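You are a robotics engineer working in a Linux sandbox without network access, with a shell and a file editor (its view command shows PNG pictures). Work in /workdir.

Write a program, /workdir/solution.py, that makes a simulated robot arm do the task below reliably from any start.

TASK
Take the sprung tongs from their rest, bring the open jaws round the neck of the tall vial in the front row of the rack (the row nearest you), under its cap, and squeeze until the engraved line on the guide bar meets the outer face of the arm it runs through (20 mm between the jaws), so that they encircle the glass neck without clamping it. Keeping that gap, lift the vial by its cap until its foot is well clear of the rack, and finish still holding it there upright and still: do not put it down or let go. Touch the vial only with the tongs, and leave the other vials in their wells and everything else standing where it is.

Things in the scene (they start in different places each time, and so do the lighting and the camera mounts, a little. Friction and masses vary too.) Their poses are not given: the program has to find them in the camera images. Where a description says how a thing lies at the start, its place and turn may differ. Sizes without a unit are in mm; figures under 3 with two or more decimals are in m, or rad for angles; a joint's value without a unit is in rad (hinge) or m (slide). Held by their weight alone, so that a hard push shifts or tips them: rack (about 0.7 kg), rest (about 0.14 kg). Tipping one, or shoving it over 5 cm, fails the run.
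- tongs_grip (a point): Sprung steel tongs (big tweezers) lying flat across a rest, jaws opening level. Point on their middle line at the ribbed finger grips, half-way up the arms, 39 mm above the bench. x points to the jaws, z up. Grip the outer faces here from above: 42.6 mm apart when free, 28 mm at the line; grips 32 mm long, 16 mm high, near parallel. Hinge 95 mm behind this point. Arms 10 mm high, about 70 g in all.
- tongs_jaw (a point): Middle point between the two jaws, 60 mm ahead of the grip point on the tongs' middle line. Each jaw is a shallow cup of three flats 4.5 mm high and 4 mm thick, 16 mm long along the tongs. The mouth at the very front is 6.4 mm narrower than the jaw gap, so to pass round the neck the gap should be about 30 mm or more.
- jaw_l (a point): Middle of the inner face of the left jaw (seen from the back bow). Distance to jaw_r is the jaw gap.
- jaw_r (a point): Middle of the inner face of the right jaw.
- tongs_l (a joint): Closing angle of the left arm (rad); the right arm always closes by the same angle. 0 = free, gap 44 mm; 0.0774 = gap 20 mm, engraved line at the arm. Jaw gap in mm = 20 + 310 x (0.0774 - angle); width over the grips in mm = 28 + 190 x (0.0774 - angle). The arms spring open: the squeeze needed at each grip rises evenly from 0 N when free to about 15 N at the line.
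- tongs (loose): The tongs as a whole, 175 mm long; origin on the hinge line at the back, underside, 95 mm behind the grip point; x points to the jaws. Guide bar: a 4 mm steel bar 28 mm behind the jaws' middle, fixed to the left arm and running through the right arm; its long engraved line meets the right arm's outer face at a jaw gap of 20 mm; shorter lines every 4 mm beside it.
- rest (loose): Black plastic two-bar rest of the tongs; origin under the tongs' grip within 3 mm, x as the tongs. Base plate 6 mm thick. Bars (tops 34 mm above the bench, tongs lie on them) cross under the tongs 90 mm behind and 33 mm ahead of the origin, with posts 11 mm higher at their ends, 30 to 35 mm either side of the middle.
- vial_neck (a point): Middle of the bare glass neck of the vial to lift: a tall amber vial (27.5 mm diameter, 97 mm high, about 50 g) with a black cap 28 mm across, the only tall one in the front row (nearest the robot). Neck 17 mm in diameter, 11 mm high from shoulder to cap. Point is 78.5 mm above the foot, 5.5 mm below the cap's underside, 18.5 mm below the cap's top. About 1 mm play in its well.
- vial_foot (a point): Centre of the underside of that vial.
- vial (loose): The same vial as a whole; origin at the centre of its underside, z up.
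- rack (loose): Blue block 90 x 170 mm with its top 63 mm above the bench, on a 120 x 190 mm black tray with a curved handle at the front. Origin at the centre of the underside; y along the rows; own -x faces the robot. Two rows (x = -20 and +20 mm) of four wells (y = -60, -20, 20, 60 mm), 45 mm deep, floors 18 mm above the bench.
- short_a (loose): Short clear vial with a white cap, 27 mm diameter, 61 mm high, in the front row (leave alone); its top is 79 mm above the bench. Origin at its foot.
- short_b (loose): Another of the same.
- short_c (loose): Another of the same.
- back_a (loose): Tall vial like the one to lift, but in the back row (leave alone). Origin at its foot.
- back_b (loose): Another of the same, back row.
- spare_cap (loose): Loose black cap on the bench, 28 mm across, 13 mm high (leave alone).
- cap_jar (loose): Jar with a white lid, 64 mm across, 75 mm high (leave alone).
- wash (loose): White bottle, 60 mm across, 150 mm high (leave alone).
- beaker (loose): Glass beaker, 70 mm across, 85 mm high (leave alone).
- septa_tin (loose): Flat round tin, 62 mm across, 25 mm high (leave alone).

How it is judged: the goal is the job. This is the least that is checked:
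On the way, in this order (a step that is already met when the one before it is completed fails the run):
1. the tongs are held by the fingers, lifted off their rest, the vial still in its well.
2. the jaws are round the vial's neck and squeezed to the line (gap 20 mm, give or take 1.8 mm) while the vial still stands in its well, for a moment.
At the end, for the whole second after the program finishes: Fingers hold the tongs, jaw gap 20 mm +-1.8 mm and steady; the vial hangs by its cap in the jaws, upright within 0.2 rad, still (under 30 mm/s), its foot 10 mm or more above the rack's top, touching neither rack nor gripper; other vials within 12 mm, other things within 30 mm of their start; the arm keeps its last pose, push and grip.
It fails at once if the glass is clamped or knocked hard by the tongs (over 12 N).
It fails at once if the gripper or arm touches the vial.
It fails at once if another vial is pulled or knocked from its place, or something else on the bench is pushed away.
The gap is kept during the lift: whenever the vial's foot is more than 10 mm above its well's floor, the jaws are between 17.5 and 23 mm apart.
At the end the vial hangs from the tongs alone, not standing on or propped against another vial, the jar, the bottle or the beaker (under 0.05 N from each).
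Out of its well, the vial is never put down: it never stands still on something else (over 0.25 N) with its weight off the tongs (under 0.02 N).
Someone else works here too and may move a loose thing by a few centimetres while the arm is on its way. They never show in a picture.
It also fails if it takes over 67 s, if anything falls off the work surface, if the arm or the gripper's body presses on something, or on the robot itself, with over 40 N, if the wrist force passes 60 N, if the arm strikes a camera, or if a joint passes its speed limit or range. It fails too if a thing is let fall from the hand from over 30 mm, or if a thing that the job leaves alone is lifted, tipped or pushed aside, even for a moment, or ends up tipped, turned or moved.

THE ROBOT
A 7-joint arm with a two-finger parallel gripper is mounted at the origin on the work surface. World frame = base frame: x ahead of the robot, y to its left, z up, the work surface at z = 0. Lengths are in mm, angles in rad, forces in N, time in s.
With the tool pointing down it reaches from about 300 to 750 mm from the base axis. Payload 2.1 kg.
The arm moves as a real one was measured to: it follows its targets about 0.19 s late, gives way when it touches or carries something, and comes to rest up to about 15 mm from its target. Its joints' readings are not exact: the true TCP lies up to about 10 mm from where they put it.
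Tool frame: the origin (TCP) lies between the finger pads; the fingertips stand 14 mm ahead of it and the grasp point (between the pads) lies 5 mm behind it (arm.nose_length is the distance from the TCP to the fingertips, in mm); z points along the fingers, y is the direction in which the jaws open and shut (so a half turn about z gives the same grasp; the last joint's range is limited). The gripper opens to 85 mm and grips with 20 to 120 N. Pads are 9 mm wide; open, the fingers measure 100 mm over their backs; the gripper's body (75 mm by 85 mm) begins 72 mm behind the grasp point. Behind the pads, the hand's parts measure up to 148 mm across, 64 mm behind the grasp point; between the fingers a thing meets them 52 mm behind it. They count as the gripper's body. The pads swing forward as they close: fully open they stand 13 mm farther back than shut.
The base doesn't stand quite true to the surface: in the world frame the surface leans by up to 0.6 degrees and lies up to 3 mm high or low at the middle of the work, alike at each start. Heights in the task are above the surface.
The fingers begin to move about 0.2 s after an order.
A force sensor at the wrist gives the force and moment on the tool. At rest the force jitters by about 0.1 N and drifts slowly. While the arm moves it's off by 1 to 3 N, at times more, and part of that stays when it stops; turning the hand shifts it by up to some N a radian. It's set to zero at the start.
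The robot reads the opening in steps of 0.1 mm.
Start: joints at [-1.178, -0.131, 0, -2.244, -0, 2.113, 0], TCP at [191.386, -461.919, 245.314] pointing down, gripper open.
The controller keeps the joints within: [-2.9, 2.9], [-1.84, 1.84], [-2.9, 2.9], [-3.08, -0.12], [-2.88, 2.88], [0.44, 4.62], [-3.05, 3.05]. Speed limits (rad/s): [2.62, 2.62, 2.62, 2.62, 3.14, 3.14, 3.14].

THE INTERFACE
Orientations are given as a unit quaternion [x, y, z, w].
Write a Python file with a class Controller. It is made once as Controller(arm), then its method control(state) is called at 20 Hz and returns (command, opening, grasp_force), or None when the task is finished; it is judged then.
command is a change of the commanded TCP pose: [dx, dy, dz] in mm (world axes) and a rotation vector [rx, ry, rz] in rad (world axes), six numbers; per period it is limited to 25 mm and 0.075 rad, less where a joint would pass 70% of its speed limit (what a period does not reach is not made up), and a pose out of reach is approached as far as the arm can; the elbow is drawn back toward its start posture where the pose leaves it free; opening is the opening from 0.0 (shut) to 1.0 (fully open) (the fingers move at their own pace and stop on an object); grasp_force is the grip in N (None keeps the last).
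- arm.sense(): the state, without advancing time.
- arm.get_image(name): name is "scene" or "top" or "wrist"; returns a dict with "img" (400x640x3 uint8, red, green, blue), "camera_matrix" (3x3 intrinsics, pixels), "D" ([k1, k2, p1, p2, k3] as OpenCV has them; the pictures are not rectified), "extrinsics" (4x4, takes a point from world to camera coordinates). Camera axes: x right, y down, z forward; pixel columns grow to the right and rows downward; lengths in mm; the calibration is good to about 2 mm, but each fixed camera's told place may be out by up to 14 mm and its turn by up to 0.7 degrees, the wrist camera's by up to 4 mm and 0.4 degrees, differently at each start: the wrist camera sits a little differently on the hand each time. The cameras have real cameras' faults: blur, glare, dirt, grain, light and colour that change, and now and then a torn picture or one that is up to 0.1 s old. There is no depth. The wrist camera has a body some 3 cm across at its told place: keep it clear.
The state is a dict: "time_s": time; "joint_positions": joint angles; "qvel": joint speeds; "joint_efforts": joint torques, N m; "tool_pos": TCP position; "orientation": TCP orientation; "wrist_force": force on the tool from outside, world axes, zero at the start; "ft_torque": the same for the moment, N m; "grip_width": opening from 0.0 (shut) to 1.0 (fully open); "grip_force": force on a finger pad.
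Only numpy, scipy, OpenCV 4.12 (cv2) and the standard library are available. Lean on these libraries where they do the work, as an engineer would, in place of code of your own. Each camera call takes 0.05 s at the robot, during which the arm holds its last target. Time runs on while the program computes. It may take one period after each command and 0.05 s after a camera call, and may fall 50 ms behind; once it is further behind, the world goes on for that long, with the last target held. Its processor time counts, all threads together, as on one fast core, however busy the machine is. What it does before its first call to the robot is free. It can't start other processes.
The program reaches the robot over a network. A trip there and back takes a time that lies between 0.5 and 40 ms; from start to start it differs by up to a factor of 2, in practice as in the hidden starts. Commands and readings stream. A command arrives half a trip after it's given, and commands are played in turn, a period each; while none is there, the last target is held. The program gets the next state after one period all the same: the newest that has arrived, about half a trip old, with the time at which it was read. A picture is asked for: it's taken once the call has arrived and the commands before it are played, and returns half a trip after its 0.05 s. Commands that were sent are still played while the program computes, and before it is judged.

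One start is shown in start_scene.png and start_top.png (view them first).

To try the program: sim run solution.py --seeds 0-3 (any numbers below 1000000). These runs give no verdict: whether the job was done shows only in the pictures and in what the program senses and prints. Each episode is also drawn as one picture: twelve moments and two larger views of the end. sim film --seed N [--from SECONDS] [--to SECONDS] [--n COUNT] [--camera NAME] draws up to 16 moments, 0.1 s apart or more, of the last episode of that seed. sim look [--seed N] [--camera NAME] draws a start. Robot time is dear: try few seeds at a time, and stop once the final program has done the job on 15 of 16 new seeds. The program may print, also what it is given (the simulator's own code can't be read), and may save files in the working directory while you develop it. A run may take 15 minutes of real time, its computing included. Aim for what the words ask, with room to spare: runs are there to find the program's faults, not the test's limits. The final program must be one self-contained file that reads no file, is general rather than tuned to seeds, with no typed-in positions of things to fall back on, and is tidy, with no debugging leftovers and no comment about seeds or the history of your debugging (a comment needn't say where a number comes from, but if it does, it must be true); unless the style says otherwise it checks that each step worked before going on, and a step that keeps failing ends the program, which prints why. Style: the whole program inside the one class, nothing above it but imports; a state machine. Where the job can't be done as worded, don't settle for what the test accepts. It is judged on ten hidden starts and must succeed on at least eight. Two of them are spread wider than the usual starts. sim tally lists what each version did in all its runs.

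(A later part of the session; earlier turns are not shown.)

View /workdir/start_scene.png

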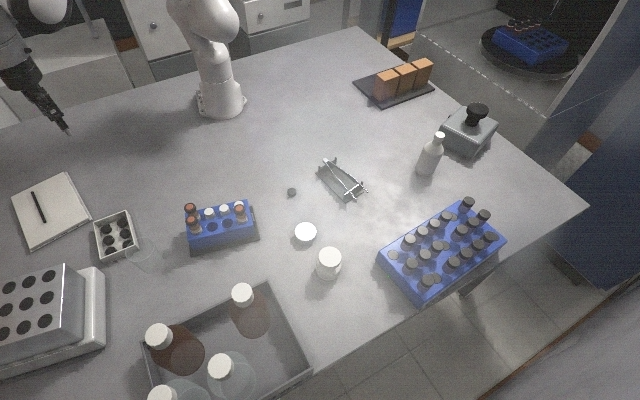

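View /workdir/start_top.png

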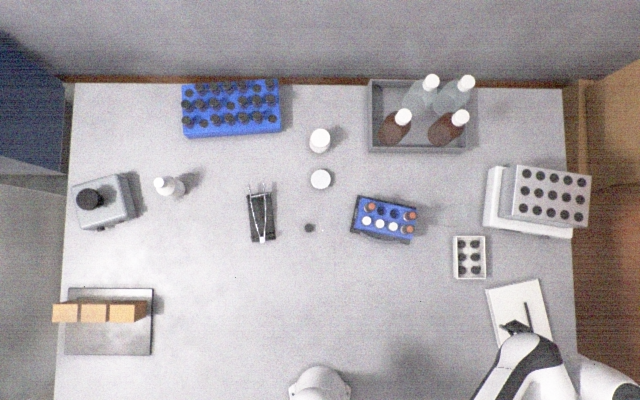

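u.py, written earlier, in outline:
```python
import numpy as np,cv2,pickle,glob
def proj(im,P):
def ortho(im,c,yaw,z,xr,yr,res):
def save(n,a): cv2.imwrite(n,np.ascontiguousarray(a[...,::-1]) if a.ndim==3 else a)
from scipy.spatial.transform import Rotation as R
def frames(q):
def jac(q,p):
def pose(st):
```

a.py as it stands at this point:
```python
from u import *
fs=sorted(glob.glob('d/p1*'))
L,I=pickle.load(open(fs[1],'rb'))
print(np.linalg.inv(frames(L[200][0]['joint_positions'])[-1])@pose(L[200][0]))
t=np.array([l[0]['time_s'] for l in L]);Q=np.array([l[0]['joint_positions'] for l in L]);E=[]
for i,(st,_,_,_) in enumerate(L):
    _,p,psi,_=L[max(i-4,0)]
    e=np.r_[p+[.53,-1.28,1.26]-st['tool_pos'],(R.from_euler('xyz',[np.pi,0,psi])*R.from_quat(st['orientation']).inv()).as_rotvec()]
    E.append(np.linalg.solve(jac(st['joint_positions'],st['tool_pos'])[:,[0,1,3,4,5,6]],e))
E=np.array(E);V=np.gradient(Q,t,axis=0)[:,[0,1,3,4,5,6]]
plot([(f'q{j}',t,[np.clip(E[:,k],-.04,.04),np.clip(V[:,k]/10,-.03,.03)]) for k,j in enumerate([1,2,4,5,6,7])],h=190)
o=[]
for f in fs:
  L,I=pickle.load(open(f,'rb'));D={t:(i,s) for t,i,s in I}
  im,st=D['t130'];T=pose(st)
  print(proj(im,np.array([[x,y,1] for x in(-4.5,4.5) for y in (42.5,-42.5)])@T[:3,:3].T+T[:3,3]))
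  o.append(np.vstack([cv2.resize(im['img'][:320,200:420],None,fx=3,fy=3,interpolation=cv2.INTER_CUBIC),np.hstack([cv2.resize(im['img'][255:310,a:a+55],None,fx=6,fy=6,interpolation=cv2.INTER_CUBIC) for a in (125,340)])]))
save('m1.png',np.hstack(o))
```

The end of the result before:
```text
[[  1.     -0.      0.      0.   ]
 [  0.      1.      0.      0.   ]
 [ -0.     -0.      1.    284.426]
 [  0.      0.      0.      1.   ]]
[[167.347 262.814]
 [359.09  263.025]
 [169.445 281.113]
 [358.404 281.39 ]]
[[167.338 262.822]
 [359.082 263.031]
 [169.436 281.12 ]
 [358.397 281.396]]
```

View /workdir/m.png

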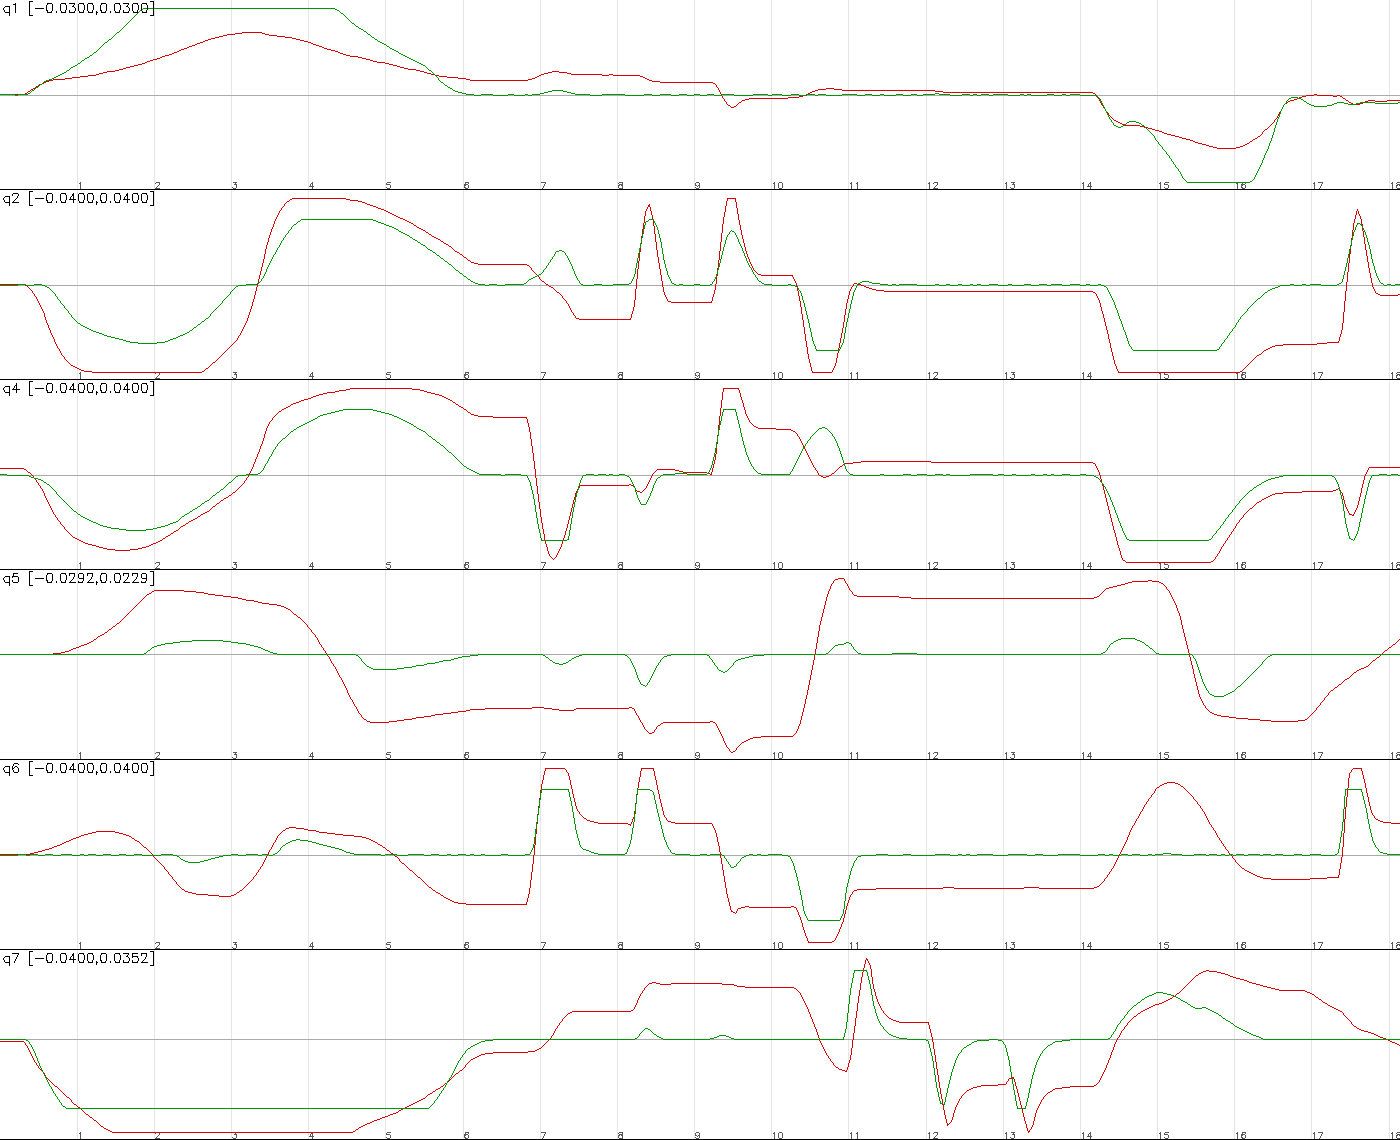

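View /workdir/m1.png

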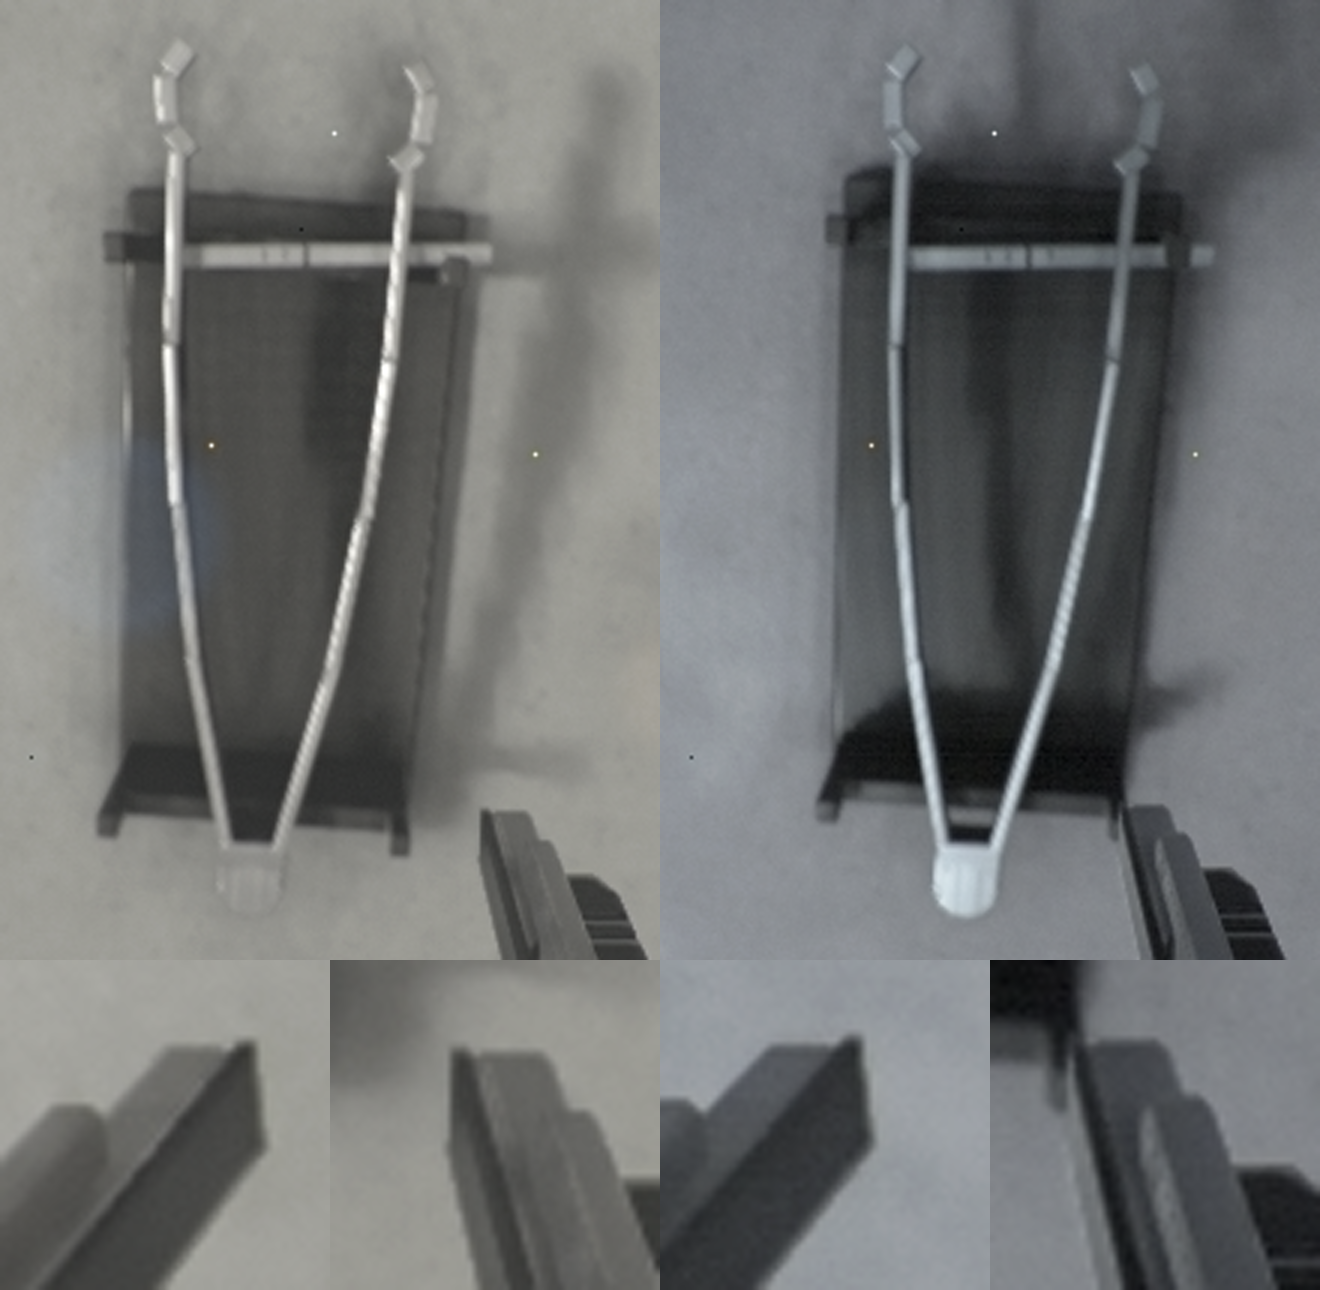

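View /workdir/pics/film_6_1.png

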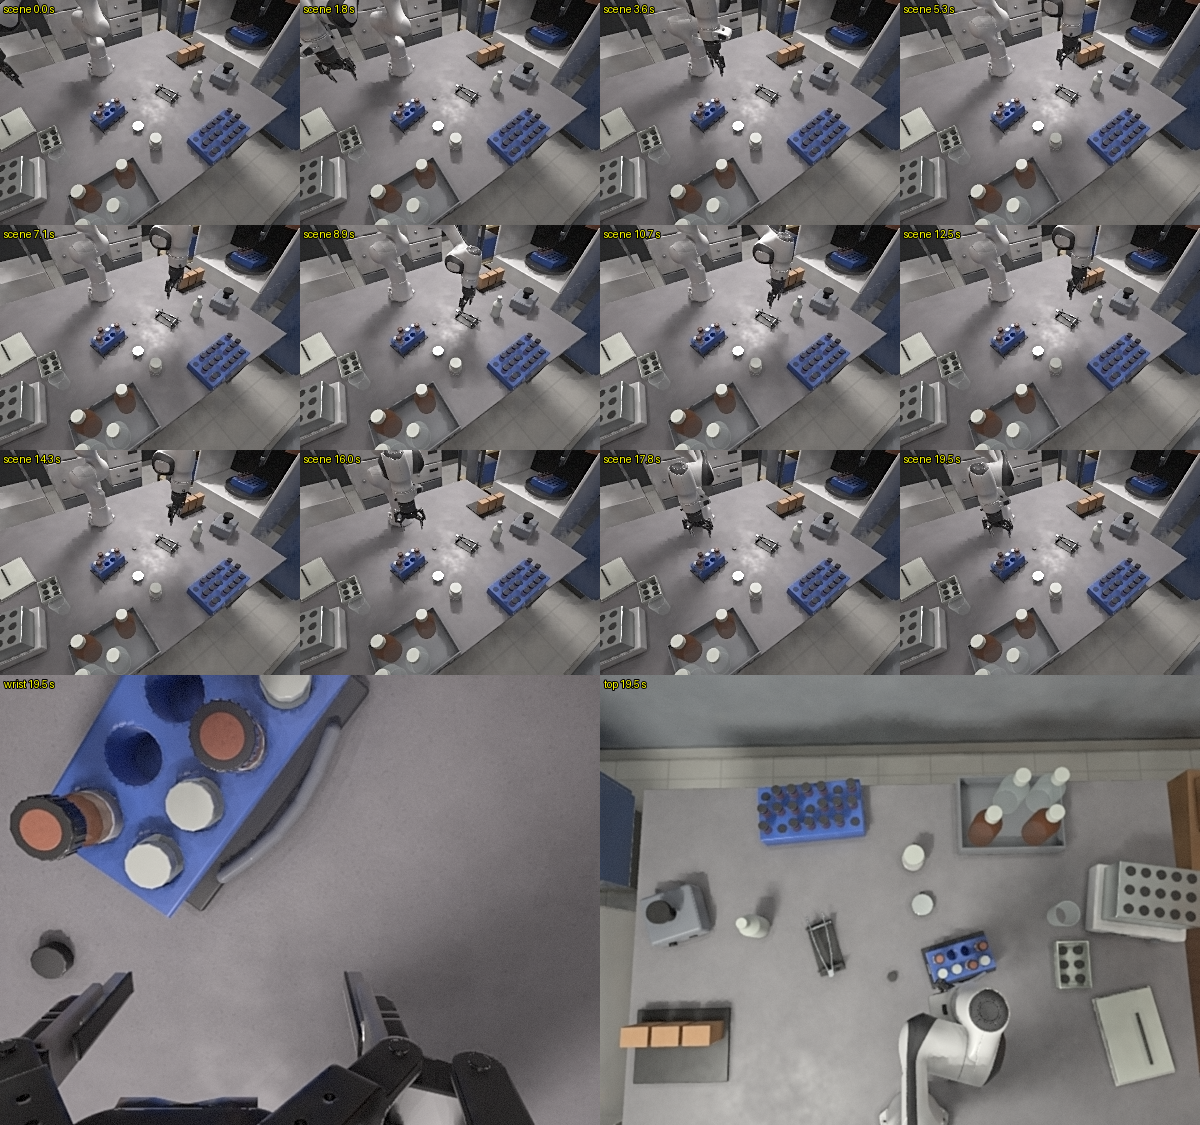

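```bash
cd /workdir; cat > a.py <<'E'
from u import *
fs=sorted(glob.glob('d/p1*'))
L,I=pickle.load(open(fs[1],'rb'))
for i,(st,p,psi,_) in enumerate(L):
    if 11.6<st['time_s']<12.7: print(round(st['time_s'],3),round(psi,4),st['joint_positions'][6].round(4),st['qvel'][6].round(3),st['joint_efforts'])
print()
for i,(st,p,psi,_) in enumerate(L):
    if 7.9<st['time_s']<10.2: print(round(st['time_s'],3),p,st['tool_pos'],st['qvel'],st['joint_efforts'])
E
python3 a.py
```

```text
11.625 3.3518 -2.8428 0.007 [  0.321 -32.823   0.506  23.004   1.666   1.917   0.379]
11.675 3.3518 -2.8425 0.005 [  0.447 -32.861   0.452  22.956   1.67    1.948   0.303]
11.725 3.3518 -2.8423 0.003 [  0.465 -32.935   0.409  23.019   1.577   1.947   0.329]
11.775 3.3518 -2.8422 -0.001 [  0.525 -32.874   0.303  23.053   1.684   1.943   0.337]
11.825 3.3592 -2.8422 0.002 [  0.575 -32.871   0.284  23.057   1.617   1.947   0.286]
11.933 3.3777 -2.8422 -0.001 [  0.595 -32.882   0.16   23.095   1.633   2.003   0.253]
11.983 3.4018 -2.8422 -0.001 [  0.707 -32.903   0.185  22.982   1.611   2.003   0.231]
12.033 3.4259 -2.8422 0.0 [  0.945 -32.886   0.351  23.003   1.515   2.012  -0.09 ]
12.083 3.4444 -2.8429 -0.064 [  1.025 -32.92    0.545  23.039   1.419   2.018  -0.42 ]
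12.133 3.4518 -2.8499 -0.206 [  0.88  -32.876   0.454  22.985   1.329   1.91   -0.432]
12.183 3.4518 -2.8627 -0.289 [  0.901 -32.865   0.458  23.011   1.518   1.965  -0.297]
12.233 3.4518 -2.8777 -0.29 [  0.872 -32.878   0.398  23.011   1.481   1.981  -0.226]
12.283 3.4518 -2.8908 -0.223 [  0.77  -32.91    0.474  22.99    1.463   1.955  -0.193]
12.333 3.4518 -2.8997 -0.144 [  0.847 -32.847   0.465  22.961   1.42    1.942  -0.299]
12.383 3.4518 -2.9055 -0.088 [  0.952 -32.85    0.478  22.943   1.467   1.944  -0.34 ]
12.433 3.4518 -2.9091 -0.058 [  0.884 -32.811   0.521  23.047   1.357   1.917  -0.315]
12.483 3.4518 -2.9115 -0.036 [  0.903 -32.863   0.509  22.964   1.442   1.903  -0.301]
12.533 3.4518 -2.913 -0.024 [  0.9   -32.802   0.476  23.025   1.398   1.943  -0.351]
12.583 3.4518 -2.9139 -0.014 [  0.867 -32.864   0.495  23.037   1.413   1.938  -0.301]
12.633 3.4518 -2.9145 -0.009 [  0.887 -32.882   0.512  22.97    1.382   2.009  -0.328]
12.683 3.4518 -2.9149 -0.007 [  0.907 -32.846   0.509  22.972   1.474   1.906  -0.318]

7.917 [444.769 255.773 130.   ] [441.343 251.279 124.035] [ 0.002  0.    -0.002 -0.    -0.003 -0.     0.001] [  0.869 -32.975   1.658  21.936  -0.158   3.325   0.088]
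7.967 [444.769 255.773 126.296] [441.344 251.283 124.035] [ 0.001 -0.    -0.002 -0.002 -0.001 -0.001 -0.002] [  0.84  -32.951   1.742  21.957  -0.237   3.286   0.026]
8.067 [444.769 255.773 117.037] [441.347 251.283 124.037] [ 0.001  0.001 -0.     0.001 -0.001  0.002 -0.001] [  0.894 -32.97    1.678  21.914  -0.216   3.271   0.041]
8.117 [444.769 255.773 105.   ] [441.363 251.294 124.042] [ 0.001  0.    -0.001 -0.001  0.002  0.005  0.   ] [  0.886 -32.468   1.639  21.639  -0.209   3.345   0.028]
8.167 [444.769 255.773  92.963] [441.559 251.36  124.075] [-0.001 -0.    -0.001 -0.007 -0.016  0.042 -0.   ] [  0.876 -30.805   1.584  20.405  -0.289   3.365   0.105]
8.217 [444.769 255.773  83.704] [442.101 251.502 123.607] [ 0.001  0.031  0.002 -0.049 -0.04   0.162  0.   ] [  0.784 -28.597   1.376  19.11   -0.356   3.26    0.225]
8.267 [444.769 255.773  80.   ] [442.791 251.64  121.365] [ 0.     0.108 -0.002 -0.104 -0.066  0.304 -0.   ] [  0.71  -27.173   1.215  18.368  -0.282   3.154   0.293]
8.317 [444.769 255.773  80.   ] [443.188 251.641 116.503] [-0.001  0.205  0.001 -0.142 -0.092  0.414  0.032] [  0.73  -27.254   1.104  18.509  -0.304   3.12    0.379]
8.367 [444.769 255.773  80.   ] [443.01  251.441 109.171] [ 0.001  0.296 -0.001 -0.142 -0.099  0.444  0.051] [  0.702 -29.022   1.071  19.243  -0.266   3.149   0.359]
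8.417 [444.769 255.773  80.   ] [442.16  251.098 100.487] [ 0.     0.34  -0.001 -0.107 -0.082  0.386  0.044] [  0.631 -31.547   1.228  20.422  -0.217   3.314   0.3  ]
8.467 [444.769 255.773  80.   ] [440.943 250.772  92.046] [ 0.004  0.324  0.001 -0.053 -0.055  0.286  0.03 ] [  0.638 -33.828   1.354  21.16   -0.229   3.406   0.274]
8.517 [444.769 255.773  80.   ] [439.905 250.638  85.067] [-0.002  0.27  -0.    -0.001 -0.034  0.189  0.013] [  0.605 -35.07    1.487  21.3    -0.287   3.504   0.379]
8.567 [444.769 255.773  80.   ] [439.258 250.681  80.025] [ 0.001  0.184  0.001  0.002 -0.012  0.13   0.004] [  0.664 -35.356   1.505  21.294  -0.231   3.46    0.289]
8.617 [444.769 255.773  80.   ] [438.834 250.732  76.873] [ 0.001  0.102  0.     0.001 -0.007  0.074  0.001] [  0.703 -35.111   1.493  21.143  -0.362   3.405   0.377]
8.667 [444.769 255.773  80.   ] [438.615 250.76   75.384] [-0.     0.033 -0.002  0.    -0.003  0.029  0.   ] [  0.659 -34.552   1.578  20.85   -0.319   3.369   0.271]
8.717 [444.769 255.773  80.   ] [438.591 250.77   75.147] [ 0.003 -0.009 -0.001  0.001  0.001  0.008 -0.001] [  0.585 -34.119   1.468  20.701  -0.251   3.405   0.377]
8.767 [444.769 255.773  80.   ] [438.873 250.924  75.34 ] [-0.002  0.001  0.     0.007 -0.002  0.002 -0.001] [  0.655 -33.942   1.594  20.47   -0.328   3.276   0.31 ]
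8.817 [444.769 255.773  80.   ] [439.102 251.046  75.497] [-0.002 -0.001  0.001  0.006 -0.    -0.     0.002] [  0.685 -33.899   1.581  20.371  -0.324   3.33    0.332]
8.867 [444.769 255.773  80.   ] [439.261 251.131  75.616] [-0.001 -0.     0.001  0.004 -0.002 -0.001  0.001] [  0.675 -33.919   1.535  20.386  -0.245   3.271   0.314]
8.917 [444.769 255.773  80.   ] [439.358 251.182  75.689] [-0.    -0.    -0.001  0.004  0.001 -0.002 -0.001] [  0.652 -33.931   1.584  20.422  -0.297   3.304   0.339]
8.967 [444.769 255.773  80.   ] [439.41  251.21   75.729] [-0.001  0.     0.001  0.     0.    -0.     0.001] [  0.629 -33.885   1.575  20.396  -0.311   3.345   0.307]
9.017 [447.542 256.816  80.   ] [439.419 251.214  75.736] [ 0.005 -0.001  0.002  0.003 -0.    -0.002  0.   ] [  0.651 -33.885   1.555  20.469  -0.3     3.223   0.37 ]
9.125 [454.475 259.426  80.   ] [439.421 251.212  75.734] [-0.001 -0.     0.     0.001 -0.    -0.     0.001] [  0.706 -33.936   1.57   20.389  -0.343   3.325   0.336]
9.175 [463.487 262.818  80.   ] [439.448 251.228  75.757] [-0.    -0.001 -0.001  0.004 -0.001 -0.002  0.   ] [  0.579 -33.865   1.494  20.679  -0.338   3.287   0.269]
9.225 [472.5  266.21  80.  ] [439.815 251.388  76.02 ] [ 0.001  0.    -0.001  0.032 -0.014 -0.001  0.   ] [  0.427 -33.324   1.349  21.411  -0.343   3.22    0.329]
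9.275 [479.432 268.82   80.   ] [441.25  252.043  76.926] [ 0.002  0.025 -0.     0.103 -0.034  0.     0.011] [  0.208 -32.535   0.891  22.123  -0.332   3.05    0.317]
9.325 [482.205 269.864  80.   ] [444.574 253.684  78.514] [-0.002  0.09   0.001  0.219 -0.055 -0.001  0.019] [ -0.034 -31.872   0.5    22.168  -0.25    2.61    0.317]
9.375 [482.205 269.864  80.   ] [449.95  256.482  80.475] [ 0.     0.167 -0.002  0.335 -0.058  0.     0.023] [ -0.228 -31.741   0.255  21.669  -0.264   2.123   0.349]
9.425 [482.205 269.864  80.   ] [456.73  260.012  82.333] [-0.001  0.235 -0.011  0.409 -0.048 -0.024  0.013] [ -0.293 -32.118   0.211  20.72   -0.328   1.817   0.285]
9.475 [482.205 269.864  80.   ] [463.426 263.347  83.551] [ 0.002  0.259 -0.016  0.406 -0.034 -0.062  0.003] [ -0.146 -33.031   0.497  19.856  -0.341   1.767   0.356]
9.525 [482.205 269.864  80.   ] [469.007 265.977  83.858] [-0.001  0.241 -0.017  0.337 -0.022 -0.056 -0.001] [  0.026 -33.975   0.812  19.444  -0.356   1.694   0.313]
9.575 [482.205 269.864  80.   ] [473.105 267.764  83.314] [ 0.001  0.204 -0.016  0.248 -0.015 -0.035  0.002] [  0.109 -34.852   1.019  19.67   -0.358   1.769   0.309]
9.625 [482.205 269.864  80.   ] [475.762 268.85   82.184] [-0.     0.162 -0.013  0.159 -0.011 -0.011 -0.   ] [  0.166 -35.563   1.168  20.151  -0.312   1.828   0.281]
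9.675 [482.205 269.864  80.   ] [477.253 269.431  80.813] [ 0.001  0.119 -0.009  0.097 -0.009  0.001 -0.001] [  0.157 -36.043   1.268  20.582  -0.354   1.892   0.245]
9.725 [482.205 269.864  80.   ] [477.868 269.684  79.5  ] [-0.001  0.082 -0.001  0.047 -0.003  0.002 -0.002] [  0.158 -36.335   1.187  20.975  -0.358   1.929   0.247]
9.775 [482.205 269.864  80.   ] [477.977 269.772  78.461] [-0.001  0.047  0.001  0.022 -0.003  0.001 -0.003] [ -0.    -36.428   1.101  21.227  -0.345   2.023   0.25 ]
9.825 [482.205 269.864  80.   ] [477.892 269.766  77.798] [ 0.     0.022 -0.001  0.005 -0.003 -0.     0.003] [  0.092 -36.382   1.178  21.229  -0.374   1.975   0.225]
9.875 [482.205 269.864  80.   ] [477.79  269.726  77.506] [ 0.001  0.004  0.    -0.    -0.003 -0.002 -0.002] [  0.103 -36.132   1.167  21.168  -0.32    1.964   0.327]
9.925 [482.205 269.864  80.   ] [477.795 269.719  77.49 ] [ 0.     0.001 -0.002  0.005 -0.002 -0.001 -0.001] [  0.041 -36.095   1.098  21.107  -0.332   1.993   0.273]
9.975 [482.205 269.864  80.   ] [477.872 269.756  77.551] [-0.002 -0.001  0.002  0.005  0.001 -0.002  0.003] [  0.055 -36.023   1.155  21.098  -0.291   1.952   0.293]
10.025 [482.205 269.864  80.   ] [477.949 269.796  77.612] [-0.002  0.003 -0.     0.005 -0.     0.001 -0.003] [  0.152 -36.044   1.16   21.018  -0.364   1.997   0.345]
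10.075 [482.205 269.864  81.749] [478.005 269.829  77.661] [ 0.002 -0.002 -0.001  0.002 -0.001  0.002  0.002] [  0.066 -36.068   1.138  21.05   -0.335   1.995   0.294]
10.175 [482.205 269.864  86.647] [478.063 269.853  77.704] [ 0.002 -0.     0.002 -0.    -0.002 -0.001 -0.001] [  0.122 -36.059   1.109  21.08   -0.319   1.965   0.291]
```

```bash
cd /workdir; cat > a.py <<'E'
from u import *
for f in sorted(glob.glob('d/p1*')):
  L,I=pickle.load(open(f,'rb'))
  t=np.array([l[0]['time_s'] for l in L]);V=np.array([l[0]['qvel'] for l in L]);A=np.gradient(V,t,axis=0)
  X=[];Y=[]
  for i,l in enumerate(L):
    F=frames(l[0]['joint_positions'])
    for j in range(7):
      if abs(V[i,j])>.012 and abs(A[i]).max()<.8:
        r=np.zeros(28+21)
        for k in range(j,7):
          z=F[j][:3,2];g=np.array([0,0,9.81])
          r[4*k]=z@np.cross((F[k][:3,3]-F[j][:3,3])/1000,g)
          for a in range(3): r[4*k+1+a]=z@np.cross(F[k][:3,a]*.1,g)
        r[28+j]=np.sign(V[i,j]);r[35+j]=V[i,j];r[42+j]=A[i,j]
        X.append(r);Y.append(l[0]['joint_efforts'][j])
  X=np.array(X);Y=np.array(Y);w=np.linalg.lstsq(X,Y,rcond=1e-4)[0]
  print(w[28:].reshape(3,7),np.std(X@w-Y))
E
python3 a.py
```

```text
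[[ 1.068  0.979  0.841  0.799  0.564  0.708  0.307]
 [-3.292  0.786 -0.248 -0.568  1.885  0.043 -0.026]
 [ 1.271  1.567  0.745  0.265  0.351 -0.036  0.041]] 0.16362795739834177
[[ 0.779  0.739  0.824  0.764  0.778  0.728  0.31 ]
 [-0.69   0.52  -1.414 -0.113  0.317  0.012 -0.045]
 [ 0.379  1.05   0.807  0.386  0.001  0.048  0.012]] 0.10558907344432644
```

```bash
cd /workdir; cat > a.py <<'E'
from u import *
L,I=pickle.load(open(sorted(glob.glob('d/p1*'))[0],'rb'))
for i,(st,p,psi,_) in enumerate(L):
    t=st['time_s']
    if 2.2<t<3.8 or 10.9<t<12.6 or i%8==0: print(round(t,2),round(psi,3),st['joint_positions'],st['joint_positions'][6].round(4),st['joint_efforts'][[0,2,6]])
E
python3 a.py
```

```text
0.0 -1.18 [-1.178 -0.132  0.    -2.247 -0.     2.112  0.   ] 0.0 [-0.056 -0.183  0.016]
0.46 -1.335 [-1.176 -0.132  0.005 -2.249 -0.     2.112  0.039] 0.0394 [1.414 1.519 0.456]
0.86 -1.677 [-1.143 -0.138  0.068 -2.266  0.     2.112  0.359] 0.359 [0.827 0.515 0.299]
1.26 -2.129 [-1.086 -0.16   0.171 -2.291  0.018  2.112  0.894] 0.8936 [ 0.538 -0.189  0.311]
1.66 -2.61 [-1.01  -0.161  0.285 -2.292  0.034  2.118  1.542] 1.5419 [ 0.338 -0.952  0.268]
2.06 -3.041 [-0.915 -0.109  0.371 -2.237  0.034  2.122  2.197] 2.1966 [ 0.151 -0.921  0.283]
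2.21 -3.174 [-0.875 -0.071  0.388 -2.2    0.033  2.122  2.419] 2.4187 [ 0.189 -0.485  0.252]
2.26 -3.214 [-0.861 -0.058  0.391 -2.187  0.029  2.122  2.489] 2.4889 [ 0.202 -0.303  0.244]
2.31 -3.251 [-0.847 -0.045  0.393 -2.174  0.025  2.122  2.557] 2.557 [ 0.229 -0.186  0.259]
2.36 -3.285 [-0.832 -0.031  0.395 -2.16   0.02   2.122  2.622] 2.6224 [0.168 0.02  0.247]
2.41 -3.316 [-0.818 -0.018  0.395 -2.147  0.015  2.122  2.685] 2.6848 [0.18  0.192 0.197]
2.46 -3.344 [-0.803 -0.005  0.395 -2.134  0.009  2.122  2.744] 2.7439 [0.133 0.174 0.252]
2.51 -3.369 [-0.79   0.007  0.395 -2.121  0.004  2.122  2.799] 2.7995 [0.14  0.13  0.209]
2.56 -3.391 [-0.777  0.019  0.395 -2.109 -0.001  2.122  2.851] 2.8514 [ 0.145 -0.144  0.163]
2.61 -3.409 [-0.765  0.031  0.395 -2.097 -0.005  2.122  2.899] 2.8993 [ 0.343 -0.746  0.218]
2.66 -3.423 [-0.751  0.041  0.393 -2.086 -0.009  2.122  2.943] 2.9427 [ 0.897 -1.93   0.199]
2.71 -3.433 [-0.722  0.051  0.372 -2.076 -0.01   2.122  2.976] 2.9758 [ 0.861 -2.636  0.142]
2.76 -3.439 [-0.671  0.058  0.326 -2.068 -0.01   2.122  2.998] 2.9979 [ 0.74  -1.887  0.231]
2.81 -3.442 [-0.604  0.063  0.26  -2.062 -0.01   2.122  3.013] 3.0126 [ 0.755 -1.098  0.225]
2.86 -3.442 [-0.527  0.068  0.183 -2.057 -0.01   2.122  3.023] 3.0226 [ 0.887 -0.575  0.256]
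2.91 -3.442 [-0.444  0.072  0.1   -2.053 -0.009  2.122  3.03 ] 3.0295 [0.332 0.304 0.299]
2.96 -3.442 [-0.367  0.075  0.023 -2.051 -0.007  2.122  3.034] 3.034 [-0.658  0.646  0.28 ]
3.01 -3.442 [-0.31   0.078 -0.034 -2.048 -0.005  2.122  3.037] 3.0373 [-1.151  0.159  0.292]
3.06 -3.442 [-0.273  0.08  -0.069 -2.047 -0.004  2.122  3.04 ] 3.0403 [-1.12  -0.734  0.305]
3.11 -3.442 [-0.252  0.081 -0.089 -2.046 -0.004  2.122  3.043] 3.0427 [-0.899 -1.304  0.285]
3.16 -3.442 [-0.24   0.081 -0.1   -2.045 -0.004  2.122  3.044] 3.0444 [-0.53  -1.561  0.324]
3.21 -3.442 [-0.233  0.081 -0.106 -2.045 -0.004  2.122  3.045] 3.0452 [-0.218 -1.471  0.323]
3.26 -3.442 [-0.23   0.081 -0.109 -2.044 -0.004  2.122  3.045] 3.0453 [ 0.163 -1.355  0.359]
3.31 -3.442 [-0.229  0.081 -0.112 -2.044 -0.004  2.122  3.045] 3.0453 [ 0.462 -1.182  0.231]
3.36 -3.442 [-0.229  0.081 -0.113 -2.044 -0.004  2.122  3.045] 3.0453 [ 0.601 -1.033  0.261]
3.41 -3.442 [-0.229  0.081 -0.114 -2.044 -0.004  2.122  3.045] 3.0453 [ 0.646 -0.964  0.299]
3.46 -3.442 [-0.229  0.081 -0.114 -2.044 -0.004  2.122  3.045] 3.0453 [ 0.718 -0.904  0.26 ]
3.51 -3.442 [-0.229  0.081 -0.115 -2.044 -0.004  2.122  3.045] 3.0453 [ 0.658 -0.916  0.274]
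3.56 -3.442 [-0.229  0.081 -0.115 -2.044 -0.004  2.122  3.045] 3.0453 [ 0.625 -1.047  0.325]
3.67 -3.442 [-0.229  0.081 -0.115 -2.044 -0.004  2.122  3.045] 3.0453 [ 0.544 -1.025  0.256]
3.72 -3.442 [-0.229  0.081 -0.115 -2.044 -0.004  2.122  3.045] 3.0453 [ 0.6   -1.106  0.329]
3.77 -3.442 [-0.229  0.081 -0.115 -2.044 -0.004  2.122  3.045] 3.0453 [ 0.554 -1.122  0.287]
4.12 -3.442 [-0.229  0.096 -0.115 -2.141 -0.001  2.221  3.045] 3.0453 [ 0.489 -1.084  0.2  ]
4.52 -3.442 [-0.229  0.133 -0.115 -2.264  0.003  2.364  3.045] 3.0453 [ 0.417 -1.263  0.129]
4.92 -3.442 [-0.229  0.132 -0.115 -2.264  0.003  2.367  3.045] 3.0453 [ 0.517 -1.207  0.111]
5.38 -3.442 [-0.228  0.168 -0.115 -2.288  0.017  2.44   3.045] 3.0453 [ 0.652 -0.636 -0.275]
5.78 -3.442 [-0.228  0.222 -0.115 -2.293  0.021  2.487  3.045] 3.0453 [ 0.503 -0.84  -0.284]
6.24 -3.442 [-0.228  0.222 -0.115 -2.289  0.022  2.487  3.045] 3.0453 [ 0.613 -0.62  -0.294]
6.64 -3.442 [-0.228  0.294 -0.115 -2.175  0.033  2.474  3.044] 3.0438 [ 0.557 -0.508 -0.34 ]
7.04 -3.442 [-0.228  0.305 -0.115 -2.167  0.033  2.474  3.044] 3.0438 [ 0.574 -0.535 -0.379]
7.5 -3.442 [-0.221  0.289 -0.121 -2.14   0.033  2.422  3.044] 3.0438 [ 0.68  -1.885 -0.21 ]
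7.9 -3.305 [-0.162  0.143 -0.182 -2.067  0.033  2.212  3.044] 3.0438 [ 0.405 -1.436 -0.291]
8.3 -3.169 [-0.157  0.124 -0.187 -2.065  0.033  2.192  2.813] 2.8134 [-0.404 -0.504 -0.153]
8.7 -3.169 [-0.16   0.125 -0.183 -2.065  0.033  2.192  2.783] 2.7832 [-1.052  0.208 -0.334]
9.17 -3.269 [-0.177  0.125 -0.167 -2.065  0.033  2.192  2.801] 2.8005 [-0.848  0.447  0.366]
9.57 -3.269 [-0.181  0.125 -0.164 -2.065  0.033  2.192  2.854] 2.8538 [-1.015  0.256  0.352]
10.03 -3.319 [-0.186  0.125 -0.159 -2.065  0.033  2.192  2.856] 2.8558 [-0.999  0.263  0.361]
10.43 -3.369 [-0.186  0.125 -0.159 -2.065  0.033  2.192  2.943] 2.9433 [-0.702  0.062  0.286]
10.82 -3.369 [-0.186  0.125 -0.159 -2.065  0.033  2.192  2.955] 2.955 [-0.714  0.049  0.336]
10.93 -3.376 [-0.186  0.125 -0.159 -2.065  0.033  2.192  2.955] 2.9551 [-0.763  0.07   0.297]
11.03 -3.395 [-0.186  0.125 -0.159 -2.065  0.033  2.192  2.955] 2.9552 [-0.748  0.032  0.317]
11.08 -3.419 [-0.186  0.125 -0.159 -2.065  0.033  2.192  2.955] 2.9553 [-0.702  0.026  0.438]
11.13 -3.443 [-0.186  0.125 -0.159 -2.065  0.033  2.192  2.957] 2.9573 [-0.712 -0.149  0.404]
11.18 -3.461 [-0.186  0.125 -0.159 -2.065  0.033  2.192  2.964] 2.9639 [-0.443 -0.43   0.338]
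11.23 -3.469 [-0.186  0.125 -0.159 -2.065  0.033  2.192  2.976] 2.9759 [ 0.19  -1.164  0.354]
11.28 -3.469 [-0.185  0.125 -0.161 -2.065  0.033  2.192  2.992] 2.9918 [ 1.687 -2.517  0.302]
11.33 -3.469 [-0.167  0.125 -0.181 -2.065  0.033  2.192  3.007] 3.0071 [ 2.301 -2.244  0.23 ]
11.38 -3.469 [-0.129  0.126 -0.221 -2.065  0.033  2.191  3.018] 3.0185 [ 1.386 -0.792  0.232]
11.43 -3.469 [-0.091  0.126 -0.26  -2.066  0.034  2.191  3.026] 3.026 [ 0.398 -0.442  0.338]
11.48 -3.469 [-0.064  0.127 -0.287 -2.066  0.035  2.191  3.031] 3.0314 [ 0.031 -1.186  0.347]
11.53 -3.469 [-0.047  0.127 -0.303 -2.066  0.035  2.191  3.036] 3.0357 [-0.106 -1.879  0.301]
11.58 -3.469 [-0.037  0.128 -0.312 -2.066  0.035  2.191  3.039] 3.039 [-0.175 -2.284  0.349]
11.63 -3.469 [-0.031  0.128 -0.317 -2.066  0.035  2.191  3.041] 3.0413 [-0.083 -2.389  0.314]
11.68 -3.469 [-0.028  0.128 -0.32  -2.066  0.035  2.191  3.043] 3.0426 [ 0.114 -2.428  0.347]
11.73 -3.469 [-0.026  0.128 -0.321 -2.066  0.035  2.191  3.043] 3.0433 [ 0.219 -2.338  0.332]
11.78 -3.469 [-0.025  0.128 -0.322 -2.066  0.035  2.191  3.043] 3.0434 [ 0.391 -2.245  0.347]
11.83 -3.469 [-0.025  0.128 -0.323 -2.066  0.035  2.191  3.043] 3.0434 [ 0.507 -2.053  0.271]
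11.88 -3.469 [-0.025  0.128 -0.324 -2.066  0.035  2.191  3.043] 3.0434 [ 0.634 -2.033  0.334]
11.93 -3.469 [-0.025  0.128 -0.324 -2.066  0.035  2.191  3.043] 3.0434 [ 0.618 -2.019  0.269]
11.98 -3.468 [-0.025  0.128 -0.324 -2.066  0.035  2.191  3.043] 3.0434 [ 0.61  -2.03   0.322]
12.1 -3.465 [-0.025  0.128 -0.324 -2.066  0.035  2.191  3.043] 3.0434 [ 0.562 -2.079  0.358]
12.15 -3.46 [-0.025  0.128 -0.324 -2.066  0.035  2.191  3.043] 3.0434 [ 0.6   -2.009  0.318]
12.2 -3.452 [-0.025  0.128 -0.324 -2.066  0.035  2.191  3.043] 3.0434 [ 0.762 -1.869  0.256]
12.25 -3.444 [-0.025  0.128 -0.324 -2.066  0.035  2.191  3.043] 3.0434 [ 0.96  -1.576  0.243]
12.3 -3.433 [-0.024  0.128 -0.324 -2.066  0.035  2.191  3.043] 3.0434 [ 1.196 -1.276  0.145]
12.35 -3.42 [-0.022  0.128 -0.324 -2.067  0.035  2.191  3.043] 3.0434 [ 1.426 -0.912  0.127]
12.4 -3.406 [-0.019  0.128 -0.324 -2.068  0.035  2.191  3.043] 3.0434 [ 1.543 -0.556  0.136]
12.45 -3.391 [-0.015  0.128 -0.324 -2.069  0.035  2.191  3.043] 3.0434 [ 1.553 -0.206 -0.023]
12.5 -3.374 [-0.009  0.128 -0.324 -2.071  0.035  2.191  3.043] 3.0434 [ 1.584  0.128 -0.124]
12.55 -3.355 [-0.002  0.128 -0.324 -2.074  0.035  2.191  3.043] 3.0434 [ 1.44   0.351 -0.173]
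12.95 -3.166 [ 0.061  0.082 -0.282 -2.132  0.032  2.191  3.027] 3.0272 [ 0.902  0.444 -0.293]
13.35 -2.932 [ 0.135  0.013 -0.192 -2.208  0.015  2.191  2.993] 2.9925 [ 0.67   0.795 -0.359]
13.75 -2.69 [ 0.213 -0.015 -0.076 -2.241  0.013  2.195  2.946] 2.9457 [ 0.449  0.727 -0.27 ]
14.15 -2.479 [ 0.301 -0.015  0.02  -2.238  0.013  2.2    2.896] 2.8957 [ 0.206  0.493 -0.258]
14.55 -2.338 [ 0.377  0.027  0.082 -2.183  0.011  2.2    2.848] 2.8483 [ 0.227  0.623 -0.264]
14.95 -2.302 [ 0.427  0.078  0.103 -2.126  0.004  2.2    2.819] 2.8193 [ 0.092  0.783 -0.328]
15.35 -2.302 [ 0.433  0.086  0.103 -2.117  0.003  2.2    2.812] 2.8117 [ 0.989  0.3   -0.33 ]
15.81 -2.302 [ 0.44   0.086  0.097 -2.117  0.003  2.2    2.811] 2.8114 [ 0.906 -0.17  -0.316]
16.21 -2.302 [ 0.451  0.166  0.085 -2.142 -0.001  2.281  2.811] 2.8114 [ 1.136  0.205 -0.259]
16.61 -2.302 [ 0.46   0.175  0.076 -2.142 -0.001  2.289  2.811] 2.8114 [ 0.977  0.108 -0.232]
```

```bash
cd /workdir; cat > a.py <<'E'
from u import *
o=[]
def back(im,uv,z):
    n=cv2.undistortPoints(np.array(uv,float).reshape(-1,1,2),im['camera_matrix'],np.array(im['D'])).reshape(-1,2)
    C=np.linalg.inv(im['extrinsics']);d=np.c_[n,np.ones(len(n))]@C[:3,:3].T
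    return C[:3,3]+d*((z-C[2,3])/d[:,2])[:,None]
for f,px in zip(sorted(glob.glob('d/p1*')),[[(284,281),(258.3,50),(335,53.5),(300,85)],[(302,281),(280.7,50),(357,53),(320,85)]]):
  L,I=pickle.load(open(f,'rb'));D={t:(i,s) for t,i,s in I}
  P=back(D['t130'][0],px,44);m=(P[1]+P[2])/2;d=m-P[0];yaw=np.arctan2(d[1],d[0]);d/=np.linalg.norm(d)
  c=P[0]+d*((P[3]-P[0])@d-32)
  print(c,yaw,np.linalg.norm(P[1]-P[2]),(P[3]-P[0])@d)
  for t in('t130','t80b','t80'):
    a=ortho(D[t][0],c,yaw,44,(-115,75),(-45,35),1/6).copy()
    for x in range(-110,75,10):
      for y in range(-40,35,10): cv2.circle(a,((35-y)*6,(75-x)*6),1,(255,0,0) if x and y else (0,255,0),-1)
    o.append(a)
save('m0.png',np.hstack(o[:3]));save('m1.png',np.hstack(o[3:]))
E
python3 a.py; for s in $(seq 10 33); do sim look --seed $s --camera wrist >/dev/null; done; ls pics | wc -l
```

View /workdir/m0.png

View /workdir/m1.png

```text
[ 536.42  -200.865   44.   ] -0.3197890668691288 43.19728626679399 126.9558120417982
[493.19  247.735  44.   ] 0.280138644349666 43.129512561282525 127.33120671264523
33
```

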